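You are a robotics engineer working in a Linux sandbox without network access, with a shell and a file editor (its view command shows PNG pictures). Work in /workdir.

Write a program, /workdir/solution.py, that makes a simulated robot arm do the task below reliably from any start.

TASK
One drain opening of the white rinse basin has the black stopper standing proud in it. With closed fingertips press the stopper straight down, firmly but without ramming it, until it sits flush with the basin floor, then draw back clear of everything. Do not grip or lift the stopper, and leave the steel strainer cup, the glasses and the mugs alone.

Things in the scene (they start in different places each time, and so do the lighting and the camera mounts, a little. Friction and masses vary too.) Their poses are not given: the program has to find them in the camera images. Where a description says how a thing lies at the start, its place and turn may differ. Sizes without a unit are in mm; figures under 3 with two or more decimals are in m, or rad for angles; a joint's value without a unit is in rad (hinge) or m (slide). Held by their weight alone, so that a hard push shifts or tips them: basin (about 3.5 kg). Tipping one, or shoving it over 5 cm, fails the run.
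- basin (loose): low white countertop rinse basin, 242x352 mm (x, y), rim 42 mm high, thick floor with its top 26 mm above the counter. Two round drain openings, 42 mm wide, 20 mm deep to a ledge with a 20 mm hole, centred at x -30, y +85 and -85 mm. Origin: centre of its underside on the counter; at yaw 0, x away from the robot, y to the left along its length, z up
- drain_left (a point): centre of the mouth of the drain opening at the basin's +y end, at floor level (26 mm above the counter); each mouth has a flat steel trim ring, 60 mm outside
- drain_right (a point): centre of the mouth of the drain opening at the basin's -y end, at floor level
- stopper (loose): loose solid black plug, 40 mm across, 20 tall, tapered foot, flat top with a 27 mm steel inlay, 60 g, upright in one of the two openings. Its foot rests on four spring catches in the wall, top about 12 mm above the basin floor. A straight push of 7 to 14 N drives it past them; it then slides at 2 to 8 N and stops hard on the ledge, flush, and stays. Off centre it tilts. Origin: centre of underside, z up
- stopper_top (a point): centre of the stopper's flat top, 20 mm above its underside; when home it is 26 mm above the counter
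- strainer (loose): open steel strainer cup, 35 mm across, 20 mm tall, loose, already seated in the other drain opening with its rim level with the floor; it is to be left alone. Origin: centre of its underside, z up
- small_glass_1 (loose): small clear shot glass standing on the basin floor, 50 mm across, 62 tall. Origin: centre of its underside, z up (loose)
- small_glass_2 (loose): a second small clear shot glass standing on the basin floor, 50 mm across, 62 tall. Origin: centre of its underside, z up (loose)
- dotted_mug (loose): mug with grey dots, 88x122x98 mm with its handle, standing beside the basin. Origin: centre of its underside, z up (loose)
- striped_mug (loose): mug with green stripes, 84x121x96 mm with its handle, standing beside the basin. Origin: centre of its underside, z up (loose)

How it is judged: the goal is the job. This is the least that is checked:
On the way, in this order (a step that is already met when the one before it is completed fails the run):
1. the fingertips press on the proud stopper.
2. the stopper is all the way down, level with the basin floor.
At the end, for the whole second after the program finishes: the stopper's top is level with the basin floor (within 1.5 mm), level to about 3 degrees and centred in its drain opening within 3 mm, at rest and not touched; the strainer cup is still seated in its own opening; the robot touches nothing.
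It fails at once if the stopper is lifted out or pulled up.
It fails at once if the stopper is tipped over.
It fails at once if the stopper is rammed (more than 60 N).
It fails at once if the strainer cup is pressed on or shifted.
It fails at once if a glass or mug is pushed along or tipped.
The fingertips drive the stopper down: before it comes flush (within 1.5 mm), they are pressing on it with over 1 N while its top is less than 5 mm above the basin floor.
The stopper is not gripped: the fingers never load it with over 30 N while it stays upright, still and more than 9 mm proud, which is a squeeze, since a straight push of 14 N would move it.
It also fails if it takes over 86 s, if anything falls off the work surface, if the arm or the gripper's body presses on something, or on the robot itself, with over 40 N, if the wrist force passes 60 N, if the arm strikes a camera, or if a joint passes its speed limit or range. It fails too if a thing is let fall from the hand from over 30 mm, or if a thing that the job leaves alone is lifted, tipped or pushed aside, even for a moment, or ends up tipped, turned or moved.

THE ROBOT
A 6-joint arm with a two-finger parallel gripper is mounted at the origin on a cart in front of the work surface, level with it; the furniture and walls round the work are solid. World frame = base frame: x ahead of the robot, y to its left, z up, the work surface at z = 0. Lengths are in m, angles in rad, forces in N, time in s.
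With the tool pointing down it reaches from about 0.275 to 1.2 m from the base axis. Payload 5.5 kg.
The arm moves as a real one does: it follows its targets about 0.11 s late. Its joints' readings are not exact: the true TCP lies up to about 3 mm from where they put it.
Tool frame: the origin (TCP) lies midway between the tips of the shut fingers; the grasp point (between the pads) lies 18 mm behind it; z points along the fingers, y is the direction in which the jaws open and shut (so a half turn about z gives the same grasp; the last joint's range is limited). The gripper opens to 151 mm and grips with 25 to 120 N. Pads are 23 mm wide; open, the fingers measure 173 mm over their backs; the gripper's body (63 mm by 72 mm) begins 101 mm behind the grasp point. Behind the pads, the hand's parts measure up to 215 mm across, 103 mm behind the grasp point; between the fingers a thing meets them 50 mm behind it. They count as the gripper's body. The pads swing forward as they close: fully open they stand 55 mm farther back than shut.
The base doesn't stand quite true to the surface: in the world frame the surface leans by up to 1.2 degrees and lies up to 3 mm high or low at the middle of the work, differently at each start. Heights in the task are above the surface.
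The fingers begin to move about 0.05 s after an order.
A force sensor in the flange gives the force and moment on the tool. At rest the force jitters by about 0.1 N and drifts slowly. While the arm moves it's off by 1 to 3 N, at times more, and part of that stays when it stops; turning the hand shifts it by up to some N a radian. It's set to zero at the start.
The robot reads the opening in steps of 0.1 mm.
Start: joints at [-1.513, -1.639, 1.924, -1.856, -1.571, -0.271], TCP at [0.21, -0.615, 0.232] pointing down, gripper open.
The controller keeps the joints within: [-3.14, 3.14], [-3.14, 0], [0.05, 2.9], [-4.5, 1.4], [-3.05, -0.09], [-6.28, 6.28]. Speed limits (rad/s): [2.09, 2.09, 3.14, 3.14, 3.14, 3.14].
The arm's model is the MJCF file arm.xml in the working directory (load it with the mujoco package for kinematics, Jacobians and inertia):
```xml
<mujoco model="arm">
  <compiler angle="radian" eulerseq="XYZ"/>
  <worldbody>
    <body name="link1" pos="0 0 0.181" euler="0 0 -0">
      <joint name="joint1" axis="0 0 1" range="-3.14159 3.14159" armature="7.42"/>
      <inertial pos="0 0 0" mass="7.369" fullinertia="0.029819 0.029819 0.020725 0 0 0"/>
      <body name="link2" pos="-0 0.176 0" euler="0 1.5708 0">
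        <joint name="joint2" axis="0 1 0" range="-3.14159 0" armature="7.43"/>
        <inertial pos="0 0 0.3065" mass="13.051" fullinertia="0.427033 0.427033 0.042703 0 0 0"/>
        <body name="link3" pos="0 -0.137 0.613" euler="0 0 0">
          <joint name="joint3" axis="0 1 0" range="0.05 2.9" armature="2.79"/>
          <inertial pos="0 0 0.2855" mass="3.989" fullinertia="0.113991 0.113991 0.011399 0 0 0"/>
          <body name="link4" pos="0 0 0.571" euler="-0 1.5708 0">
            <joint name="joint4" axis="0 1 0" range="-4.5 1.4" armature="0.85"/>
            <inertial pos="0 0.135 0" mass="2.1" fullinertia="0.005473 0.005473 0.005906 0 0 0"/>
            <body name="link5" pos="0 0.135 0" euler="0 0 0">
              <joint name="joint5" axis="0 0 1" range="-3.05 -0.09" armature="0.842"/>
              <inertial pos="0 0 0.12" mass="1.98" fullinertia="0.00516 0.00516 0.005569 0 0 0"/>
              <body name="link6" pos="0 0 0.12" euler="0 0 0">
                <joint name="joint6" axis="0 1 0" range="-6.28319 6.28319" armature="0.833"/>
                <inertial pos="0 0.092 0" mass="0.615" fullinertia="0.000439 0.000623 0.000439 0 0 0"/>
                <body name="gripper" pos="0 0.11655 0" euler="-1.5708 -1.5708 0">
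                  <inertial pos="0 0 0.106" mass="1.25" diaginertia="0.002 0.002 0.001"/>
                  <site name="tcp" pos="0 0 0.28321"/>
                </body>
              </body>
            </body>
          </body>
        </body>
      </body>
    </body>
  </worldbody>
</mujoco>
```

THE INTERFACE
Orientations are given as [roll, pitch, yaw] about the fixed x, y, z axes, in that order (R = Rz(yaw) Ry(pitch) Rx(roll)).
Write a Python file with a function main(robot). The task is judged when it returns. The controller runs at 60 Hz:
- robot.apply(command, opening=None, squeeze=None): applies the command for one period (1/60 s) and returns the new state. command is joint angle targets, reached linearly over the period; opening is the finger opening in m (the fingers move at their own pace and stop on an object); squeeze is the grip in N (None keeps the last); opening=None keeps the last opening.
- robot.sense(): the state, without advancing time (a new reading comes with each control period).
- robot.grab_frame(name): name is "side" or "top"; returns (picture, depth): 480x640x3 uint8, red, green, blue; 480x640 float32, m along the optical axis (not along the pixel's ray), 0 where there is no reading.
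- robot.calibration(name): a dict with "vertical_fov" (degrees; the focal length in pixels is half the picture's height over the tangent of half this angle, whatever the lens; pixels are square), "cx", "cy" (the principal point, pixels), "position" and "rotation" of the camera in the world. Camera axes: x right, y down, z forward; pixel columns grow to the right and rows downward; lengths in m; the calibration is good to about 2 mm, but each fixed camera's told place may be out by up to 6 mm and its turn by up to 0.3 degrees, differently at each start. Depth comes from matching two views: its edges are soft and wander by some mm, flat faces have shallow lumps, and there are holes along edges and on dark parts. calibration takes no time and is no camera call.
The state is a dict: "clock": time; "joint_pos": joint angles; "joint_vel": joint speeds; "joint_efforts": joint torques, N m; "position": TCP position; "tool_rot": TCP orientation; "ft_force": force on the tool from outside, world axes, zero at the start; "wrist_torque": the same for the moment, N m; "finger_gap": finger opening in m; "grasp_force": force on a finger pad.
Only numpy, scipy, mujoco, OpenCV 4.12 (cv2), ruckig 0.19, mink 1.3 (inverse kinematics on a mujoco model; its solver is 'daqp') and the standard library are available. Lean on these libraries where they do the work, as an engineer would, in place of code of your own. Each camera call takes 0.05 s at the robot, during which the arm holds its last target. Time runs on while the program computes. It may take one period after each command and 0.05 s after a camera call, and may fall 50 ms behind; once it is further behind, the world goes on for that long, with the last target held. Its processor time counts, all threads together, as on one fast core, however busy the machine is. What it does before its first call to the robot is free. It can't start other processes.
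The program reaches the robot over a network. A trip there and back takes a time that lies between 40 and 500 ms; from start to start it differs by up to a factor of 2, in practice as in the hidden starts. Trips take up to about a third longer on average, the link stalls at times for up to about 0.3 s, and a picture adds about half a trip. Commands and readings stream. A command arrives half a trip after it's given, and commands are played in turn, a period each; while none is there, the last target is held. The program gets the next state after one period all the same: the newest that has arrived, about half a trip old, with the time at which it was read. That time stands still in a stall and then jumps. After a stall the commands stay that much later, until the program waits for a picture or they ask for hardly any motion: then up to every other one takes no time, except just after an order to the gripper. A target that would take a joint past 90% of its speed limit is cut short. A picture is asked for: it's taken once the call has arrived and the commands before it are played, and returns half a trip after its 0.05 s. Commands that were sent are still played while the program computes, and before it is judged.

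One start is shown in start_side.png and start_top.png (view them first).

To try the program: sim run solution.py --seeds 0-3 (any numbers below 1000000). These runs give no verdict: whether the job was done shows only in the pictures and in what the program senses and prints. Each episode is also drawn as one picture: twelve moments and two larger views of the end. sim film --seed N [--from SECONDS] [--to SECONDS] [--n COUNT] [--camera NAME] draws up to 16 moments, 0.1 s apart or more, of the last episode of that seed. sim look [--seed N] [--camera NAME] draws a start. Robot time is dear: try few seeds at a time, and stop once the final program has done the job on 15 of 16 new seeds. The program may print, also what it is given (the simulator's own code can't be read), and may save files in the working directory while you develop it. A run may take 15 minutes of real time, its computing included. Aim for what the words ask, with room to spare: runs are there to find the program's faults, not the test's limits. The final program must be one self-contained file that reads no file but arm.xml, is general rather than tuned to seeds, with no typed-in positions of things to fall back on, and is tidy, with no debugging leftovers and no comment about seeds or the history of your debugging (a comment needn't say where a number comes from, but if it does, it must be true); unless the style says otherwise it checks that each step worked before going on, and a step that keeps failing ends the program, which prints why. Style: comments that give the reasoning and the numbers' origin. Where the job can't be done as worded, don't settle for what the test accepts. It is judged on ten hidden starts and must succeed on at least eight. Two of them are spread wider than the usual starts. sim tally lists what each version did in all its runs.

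View /workdir/start_side.png

View /workdir/start_top.png

```bash
cd /workdir; ls -la; sim --help; cat arm.xml | head -5; nproc; python -V
```

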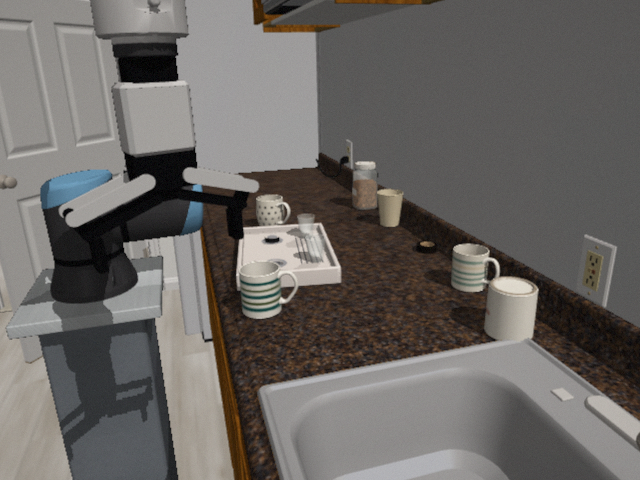

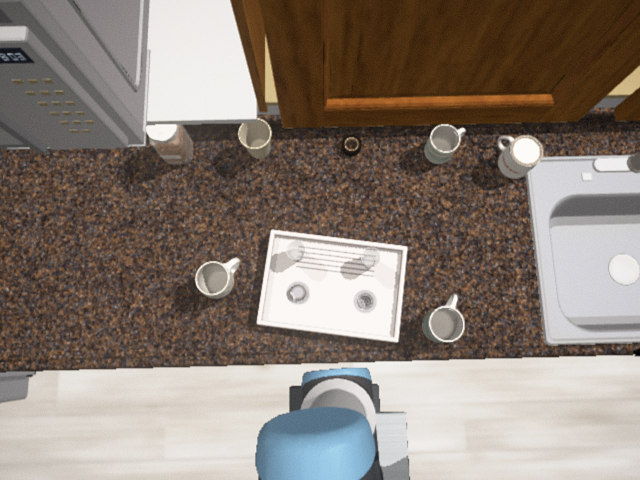

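```text
total 992
drwxr-xr-x  3 agent agent   4096 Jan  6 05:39 .
drwxr-xr-x 23 root  root    4096 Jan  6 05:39 ..
-rw-r--r--  1 agent agent   1917 Jan  1  1970 arm.xml
drwxr-xr-x  2 agent agent   4096 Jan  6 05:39 pics
-rw-r--r--  1 agent agent 476993 Jan  1  1970 start_side.png
-rw-r--r--  1 agent agent 517226 Jan  1  1970 start_top.png
usage: sim [-h] {run,look,film,tally} ...

positional arguments:
  {run,look,film,tally}

options:
  -h, --help            show this help message and exit
<mujoco model="arm">
  <compiler angle="radian" eulerseq="XYZ"/>
  <worldbody>
    <body name="link1" pos="0 0 0.181" euler="0 0 -0">
      <joint name="joint1" axis="0 0 1" range="-3.14159 3.14159" armature="7.42"/>
4
Python 3.13.15
```

```bash
cd /workdir; sim run --help; sim look --help; sim film --help; ls pics; mkdir -p data; cat > grab.py <<'E'
import numpy as np, pickle, time, os
def main(robot):
    s=robot.sense(); print(s)
    d={'s':s}
    for n in ('top','side'):
        d[n+'_cal']=robot.calibration(n); print(d[n+'_cal'])
        d[n]=[]
        for i in range(4):
            d[n].append(robot.grab_frame(n)); print(robot.sense()['clock'])
    k=len(os.listdir('data'))
    pickle.dump(d,open('data/g%d_%d.pkl'%(k,int(abs(d['top_cal']['position'][0])*1e6)),'wb'))
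E
sim run grab.py --seeds 0-3; ls data pics
```

```text
usage: sim run [-h] [--seeds SEEDS] [--film] program

positional arguments:
  program

options:
  -h, --help     show this help message and exit
  --seeds SEEDS
  --film
usage: sim look [-h] [--seed SEED] [--camera CAMERA]

options:
  -h, --help       show this help message and exit
  --seed SEED
  --camera CAMERA
usage: sim film [-h] [--seed SEED] [--from START] [--to STOP] [--n N]
                [--camera CAMERA]

options:
  -h, --help       show this help message and exit
  --seed SEED
  --from START
  --to STOP
  --n N
  --camera CAMERA
seed 0: ran (6.93 s)
  peaks (forces smoothed over 0.04 s; joint_speed as a share of its limit): {'wrist_N': 0.04, 'joint_speed': 0.0}
  printed:
    {'clock': 0.0, 'joint_pos': array([-1.51300151, -1.63870064,  1.92420289, -1.85629971, -1.57079853,
           -0.27100384]), 'joint_vel': array([ 0.00044026, -0.00019327, -0.00117058,  0.00030423, -0.00140259,
            0.00012744]), 'joint_efforts': array([-3.35081661e-01, -3.94563552e+01, -4.73178578e+01, -4.60102800e+00,
            3.74935688e-03,  1.92852672e-02]), 'position': array([ 0.20988495, -0.61519685,  0.23200931]), 'tool_rot': array([ 3.14159022e+00, -5.01291739e-07, -1.24199767e+00]), 'ft_force': array([0., 0., 0.]), 'wrist_torque': array([-4.26050118e-05, -5.99466128e-04,  3.62623295e-04]), 'grasp_force': 0.0, 'finger_gap': 0.150792}
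    {'vertical_fov': 49.145514506977754, 'cx': 325.76267291720546, 'cy': 237.04425397854357, 'position': array([0.32252073, 0.04542815, 1.34621198]), 'rotation': array([-2.93958293,  0.01007758, -1.57541205])}
    0.4917
    1.1917
    1.9
    2.6
    {'vertical_fov': 51.941197098064755, 'cx': 321.87452702926214, 'cy': 234.0989923523325, 'position': array([ 0.22157632, -1.17118789,  0.4458875 ]), 'rotation': array([-1.86954815,  0.02607004, -0.28939615])}
    3.3083
    4.0083
    4.7167
    5.4167
seed 1: ran (7.71 s)
  peaks (forces smoothed over 0.04 s; joint_speed as a share of its limit): {'wrist_N': 0.04, 'joint_speed': 0.0}
  printed:
    {'clock': 0.0, 'joint_pos': array([-1.51299968, -1.63869893,  1.92420025, -1.85630129, -1.570798  ,
           -0.2709992 ]), 'joint_vel': array([-0.00056961, -0.00010701, -0.00033231, -0.00025699,  0.00012902,
            0.00081657]), 'joint_efforts': array([ 7.44853550e-01, -4.04559745e+01, -4.71114116e+01, -4.55840301e+00,
            1.10442557e-01,  4.54666316e-02]), 'position': array([ 0.20988642, -0.61519865,  0.23201019]), 'tool_rot': array([ 3.14159007e+00, -3.05938239e-06, -1.24200048e+00]), 'ft_force': array([0., 0., 0.]), 'wrist_torque': array([0.00694815, 0.00463184, 0.00261814]), 'grasp_force': 0.0, 'finger_gap': 0.150792}
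    {'vertical_fov': 49.145514506977754, 'cx': 325.76267291720546, 'cy': 237.04425397854357, 'position': array([0.34403467, 0.05119068, 1.34272818]), 'rotation': array([-2.98013309, -0.00482024, -1.58974818])}
    0.55
    1.35
    2.15
    2.9583
    {'vertical_fov': 51.941197098064755, 'cx': 321.87452702926214, 'cy': 234.0989923523325, 'position': array([ 0.24701366, -1.16062848,  0.48646236]), 'rotation': array([-1.91974   ,  0.02634008, -0.27635948])}
    3.7583
    4.5583
    5.3583
    6.1583
seed 2: ran (7.64 s)
  peaks (forces smoothed over 0.04 s; joint_speed as a share of its limit): {'wrist_N': 0.03, 'joint_speed': 0.0}
  printed:
    {'clock': 0.0, 'joint_pos': array([-1.51299707, -1.63869888,  1.92420146, -1.8562996 , -1.57080006,
           -0.27099754]), 'joint_vel': array([-0.00045891, -0.00043849,  0.00049553,  0.00063486,  0.00028627,
           -0.00056528]), 'joint_efforts': array([-5.84622858e-01, -3.93517686e+01, -4.73579868e+01, -4.61024520e+00,
           -4.47565836e-03, -3.50544572e-02]), 'position': array([ 0.20988712, -0.6151968 ,  0.23200915]), 'tool_rot': array([ 3.14158887e+00,  3.21646952e-07, -1.24199953e+00]), 'ft_force': array([0., 0., 0.]), 'wrist_torque': array([-0.00010666,  0.00100941,  0.00076119]), 'grasp_force': 0.0, 'finger_gap': 0.150792}
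    {'vertical_fov': 49.145514506977754, 'cx': 325.76267291720546, 'cy': 237.04425397854357, 'position': array([0.30329283, 0.02323049, 1.36603999]), 'rotation': array([-2.94124104,  0.02245778, -1.59967568])}
    0.55
    1.3417
    2.1333
    2.925
    {'vertical_fov': 51.941197098064755, 'cx': 321.87452702926214, 'cy': 234.0989923523325, 'position': array([ 0.24244615, -1.17266793,  0.45626086]), 'rotation': array([-1.8637805 ,  0.0176941 , -0.27701348])}
    3.7083
    4.5083
    5.3
    6.0917
seed 3: ran (7.71 s)
  peaks (forces smoothed over 0.04 s; joint_speed as a share of its limit): {'wrist_N': 0.03, 'joint_speed': 0.0}
  printed:
    {'clock': 0.0, 'joint_pos': array([-1.51299898, -1.63869919,  1.92419954, -1.85629984, -1.57079557,
           -0.27099997]), 'joint_vel': array([-2.71600273e-04,  4.37566446e-04, -3.18568923e-05,  3.57227552e-04,
           -1.87688497e-04, -2.59580010e-04]), 'joint_efforts': array([-9.58549369e-01, -4.01696907e+01, -4.72213210e+01, -4.52663011e+00,
           -3.12494884e-02, -6.91830780e-03]), 'position': array([ 0.20988781, -0.61519825,  0.23201065]), 'tool_rot': array([ 3.14159254e+00, -3.24700431e-06, -1.24199902e+00]), 'ft_force': array([0., 0., 0.]), 'wrist_torque': array([-0.0054699 ,  0.00085674,  0.00416984]), 'grasp_force': 0.0, 'finger_gap': 0.150792}
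    {'vertical_fov': 49.145514506977754, 'cx': 325.76267291720546, 'cy': 237.04425397854357, 'position': array([0.29637525, 0.03394747, 1.35495866]), 'rotation': array([-2.93691296,  0.01106118, -1.58293521])}
    0.55
    1.35
    2.1583
    2.9583
    {'vertical_fov': 51.941197098064755, 'cx': 321.87452702926214, 'cy': 234.0989923523325, 'position': array([ 0.21185462, -1.17133125,  0.4550634 ]), 'rotation': array([-1.88703108, -0.04554307, -0.27871135])}
    3.7583
    4.5583
    5.3583
    6.1583
4 run
data:
g0_303292.pkl
g1_322520.pkl
g2_296375.pkl
g3_344034.pkl

pics:
```

```bash
cd /workdir; cat > view.py <<'E'
import pickle,glob,cv2,numpy as np
from scipy.spatial.transform import Rotation as Ro
rows=[]
def cam(c):
    return 240/np.tan(np.radians(c['vertical_fov'])/2),Ro.from_euler('xyz',c['rotation']).as_matrix(),c['position']
for f in sorted(glob.glob('data/g*.pkl')):
    d=pickle.load(open(f,'rb')); row=[]
    for n in('top','side'):
        c=d[n+'_cal'];F,R,p=cam(c)
        im,dp=d[n][0]
        v,u=np.mgrid[:480,:640]
        P=np.stack([(u-c['cx'])/F*dp,(v-c['cy'])/F*dp,dp],-1)@R.T+p
        q=R.T@(np.array([.52,0,.03])-p); u0=int(q[0]/q[2]*F+c['cx']);v0=int(q[1]/q[2]*F+c['cy'])
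        sl=np.s_[v0-80:v0+80,u0-110:u0+110]
        z=cv2.applyColorMap(np.clip((P[...,2]+.01)/.08*255,0,255).astype('u1'),cv2.COLORMAP_TURBO);z[dp==0]=0
        row+=[cv2.resize(im[sl][...,::-1],None,fx=2.5,fy=2.5,interpolation=cv2.INTER_CUBIC),cv2.resize(z[sl],None,fx=2.5,fy=2.5,interpolation=0)]
    rows.append(np.hstack(row))
cv2.imwrite('v.png',np.vstack(rows))
E
python view.py
```

View /workdir/v.png

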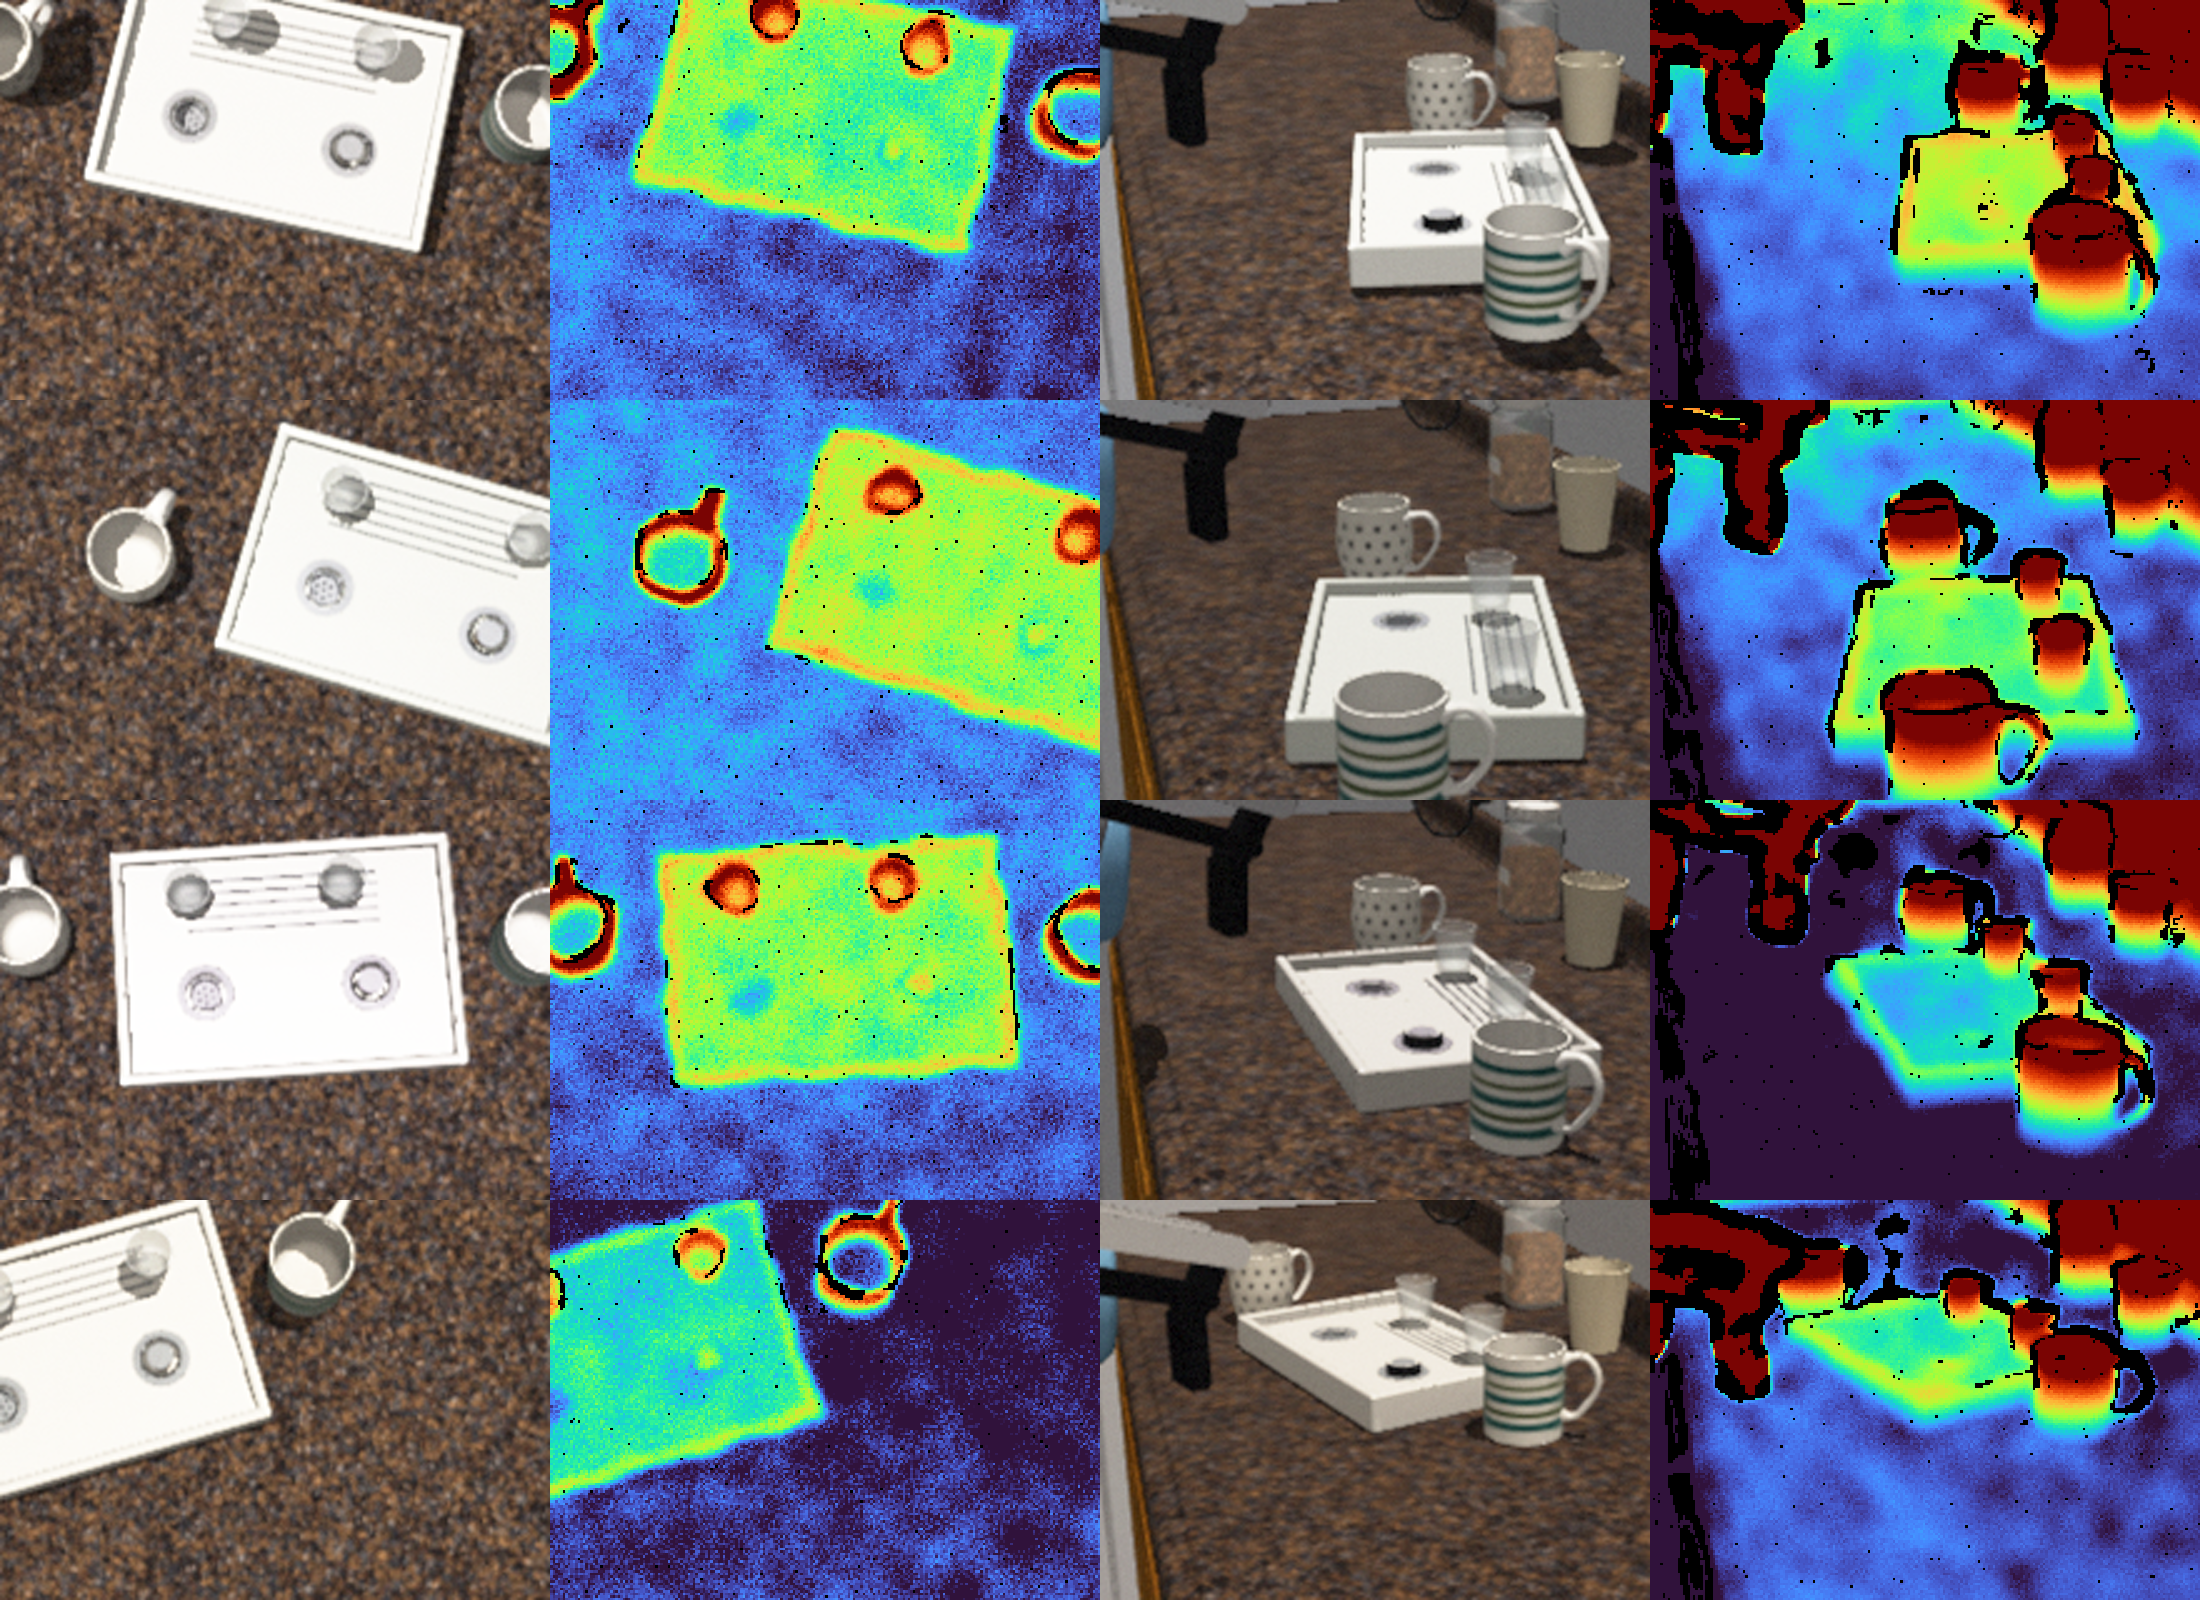

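```bash
cd /workdir; cat > view2.py <<'E'
import pickle,glob,cv2,numpy as np
from scipy.spatial.transform import Rotation as Ro
def cam(c):
    return 240/np.tan(np.radians(c['vertical_fov'])/2),Ro.from_euler('xyz',c['rotation']).as_matrix(),c['position']
out=[]
for f in sorted(glob.glob('data/g*.pkl'))[:2]:
    d=pickle.load(open(f,'rb'))
    A=np.zeros((700,700,3),'u1');B=A.copy()
    for n in('top','side'):
        c=d[n+'_cal'];F,R,p=cam(c)
        im,dp=d[n][0]
        v,u=np.mgrid[:480,:640]
        P=(np.stack([(u-c['cx'])/F*dp,(v-c['cy'])/F*dp,dp],-1)@R.T+p)[dp>0];C=im[dp>0][:,::-1]
        k=(abs(P[:,1])<.8)&(P[:,0]>-.2)&(P[:,0]<1.19)&(P[:,2]>-.1)&(P[:,2]<1.29)
        A[(699-(P[k,2]+.1)*500).astype(int),((P[k,0]+.2)*500).astype(int)]=np.maximum(C[k],60)
        k&=(abs(P[:,1])<.69)&(P[:,2]>.15)
        B[(699-(P[k,0]+.2)*500).astype(int),((.7-P[k,1])*500).astype(int)]=cv2.applyColorMap((P[k,2]*200).astype('u1')[:,None],cv2.COLORMAP_TURBO)[:,0]
        a=np.array([x[1] for x in d[n]]);print(n,np.median(a.std(0)[(a>0).all(0)]), np.array([x[0] for x in d[n]]).std(0).mean())
    for i in range(0,700,50): A[i,::4]=A[::4,i]=B[i,::4]=B[::4,i]=(0,160,0)
    out.append(np.hstack([A,B]))
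cv2.imwrite('v.png',np.vstack(out))
d=pickle.load(open(sorted(glob.glob('data/g*.pkl'))[1],'rb'))
cv2.imwrite('v2.png',np.vstack([cv2.resize(d['top'][0][0][220:350,250:420,::-1],None,fx=7,fy=7,interpolation=0),cv2.resize(d['side'][0][0][150:280,130:300,::-1],None,fx=7,fy=7,interpolation=0)]))
E
python view2.py
```

View /workdir/v.png

View /workdir/v2.png

```text
top 0.0024453732 1.7469069958555035
side 0.0022111172 1.5140356105753705
top 0.002321253 1.709728385033312
side 0.0022953674 1.557500831698837
```

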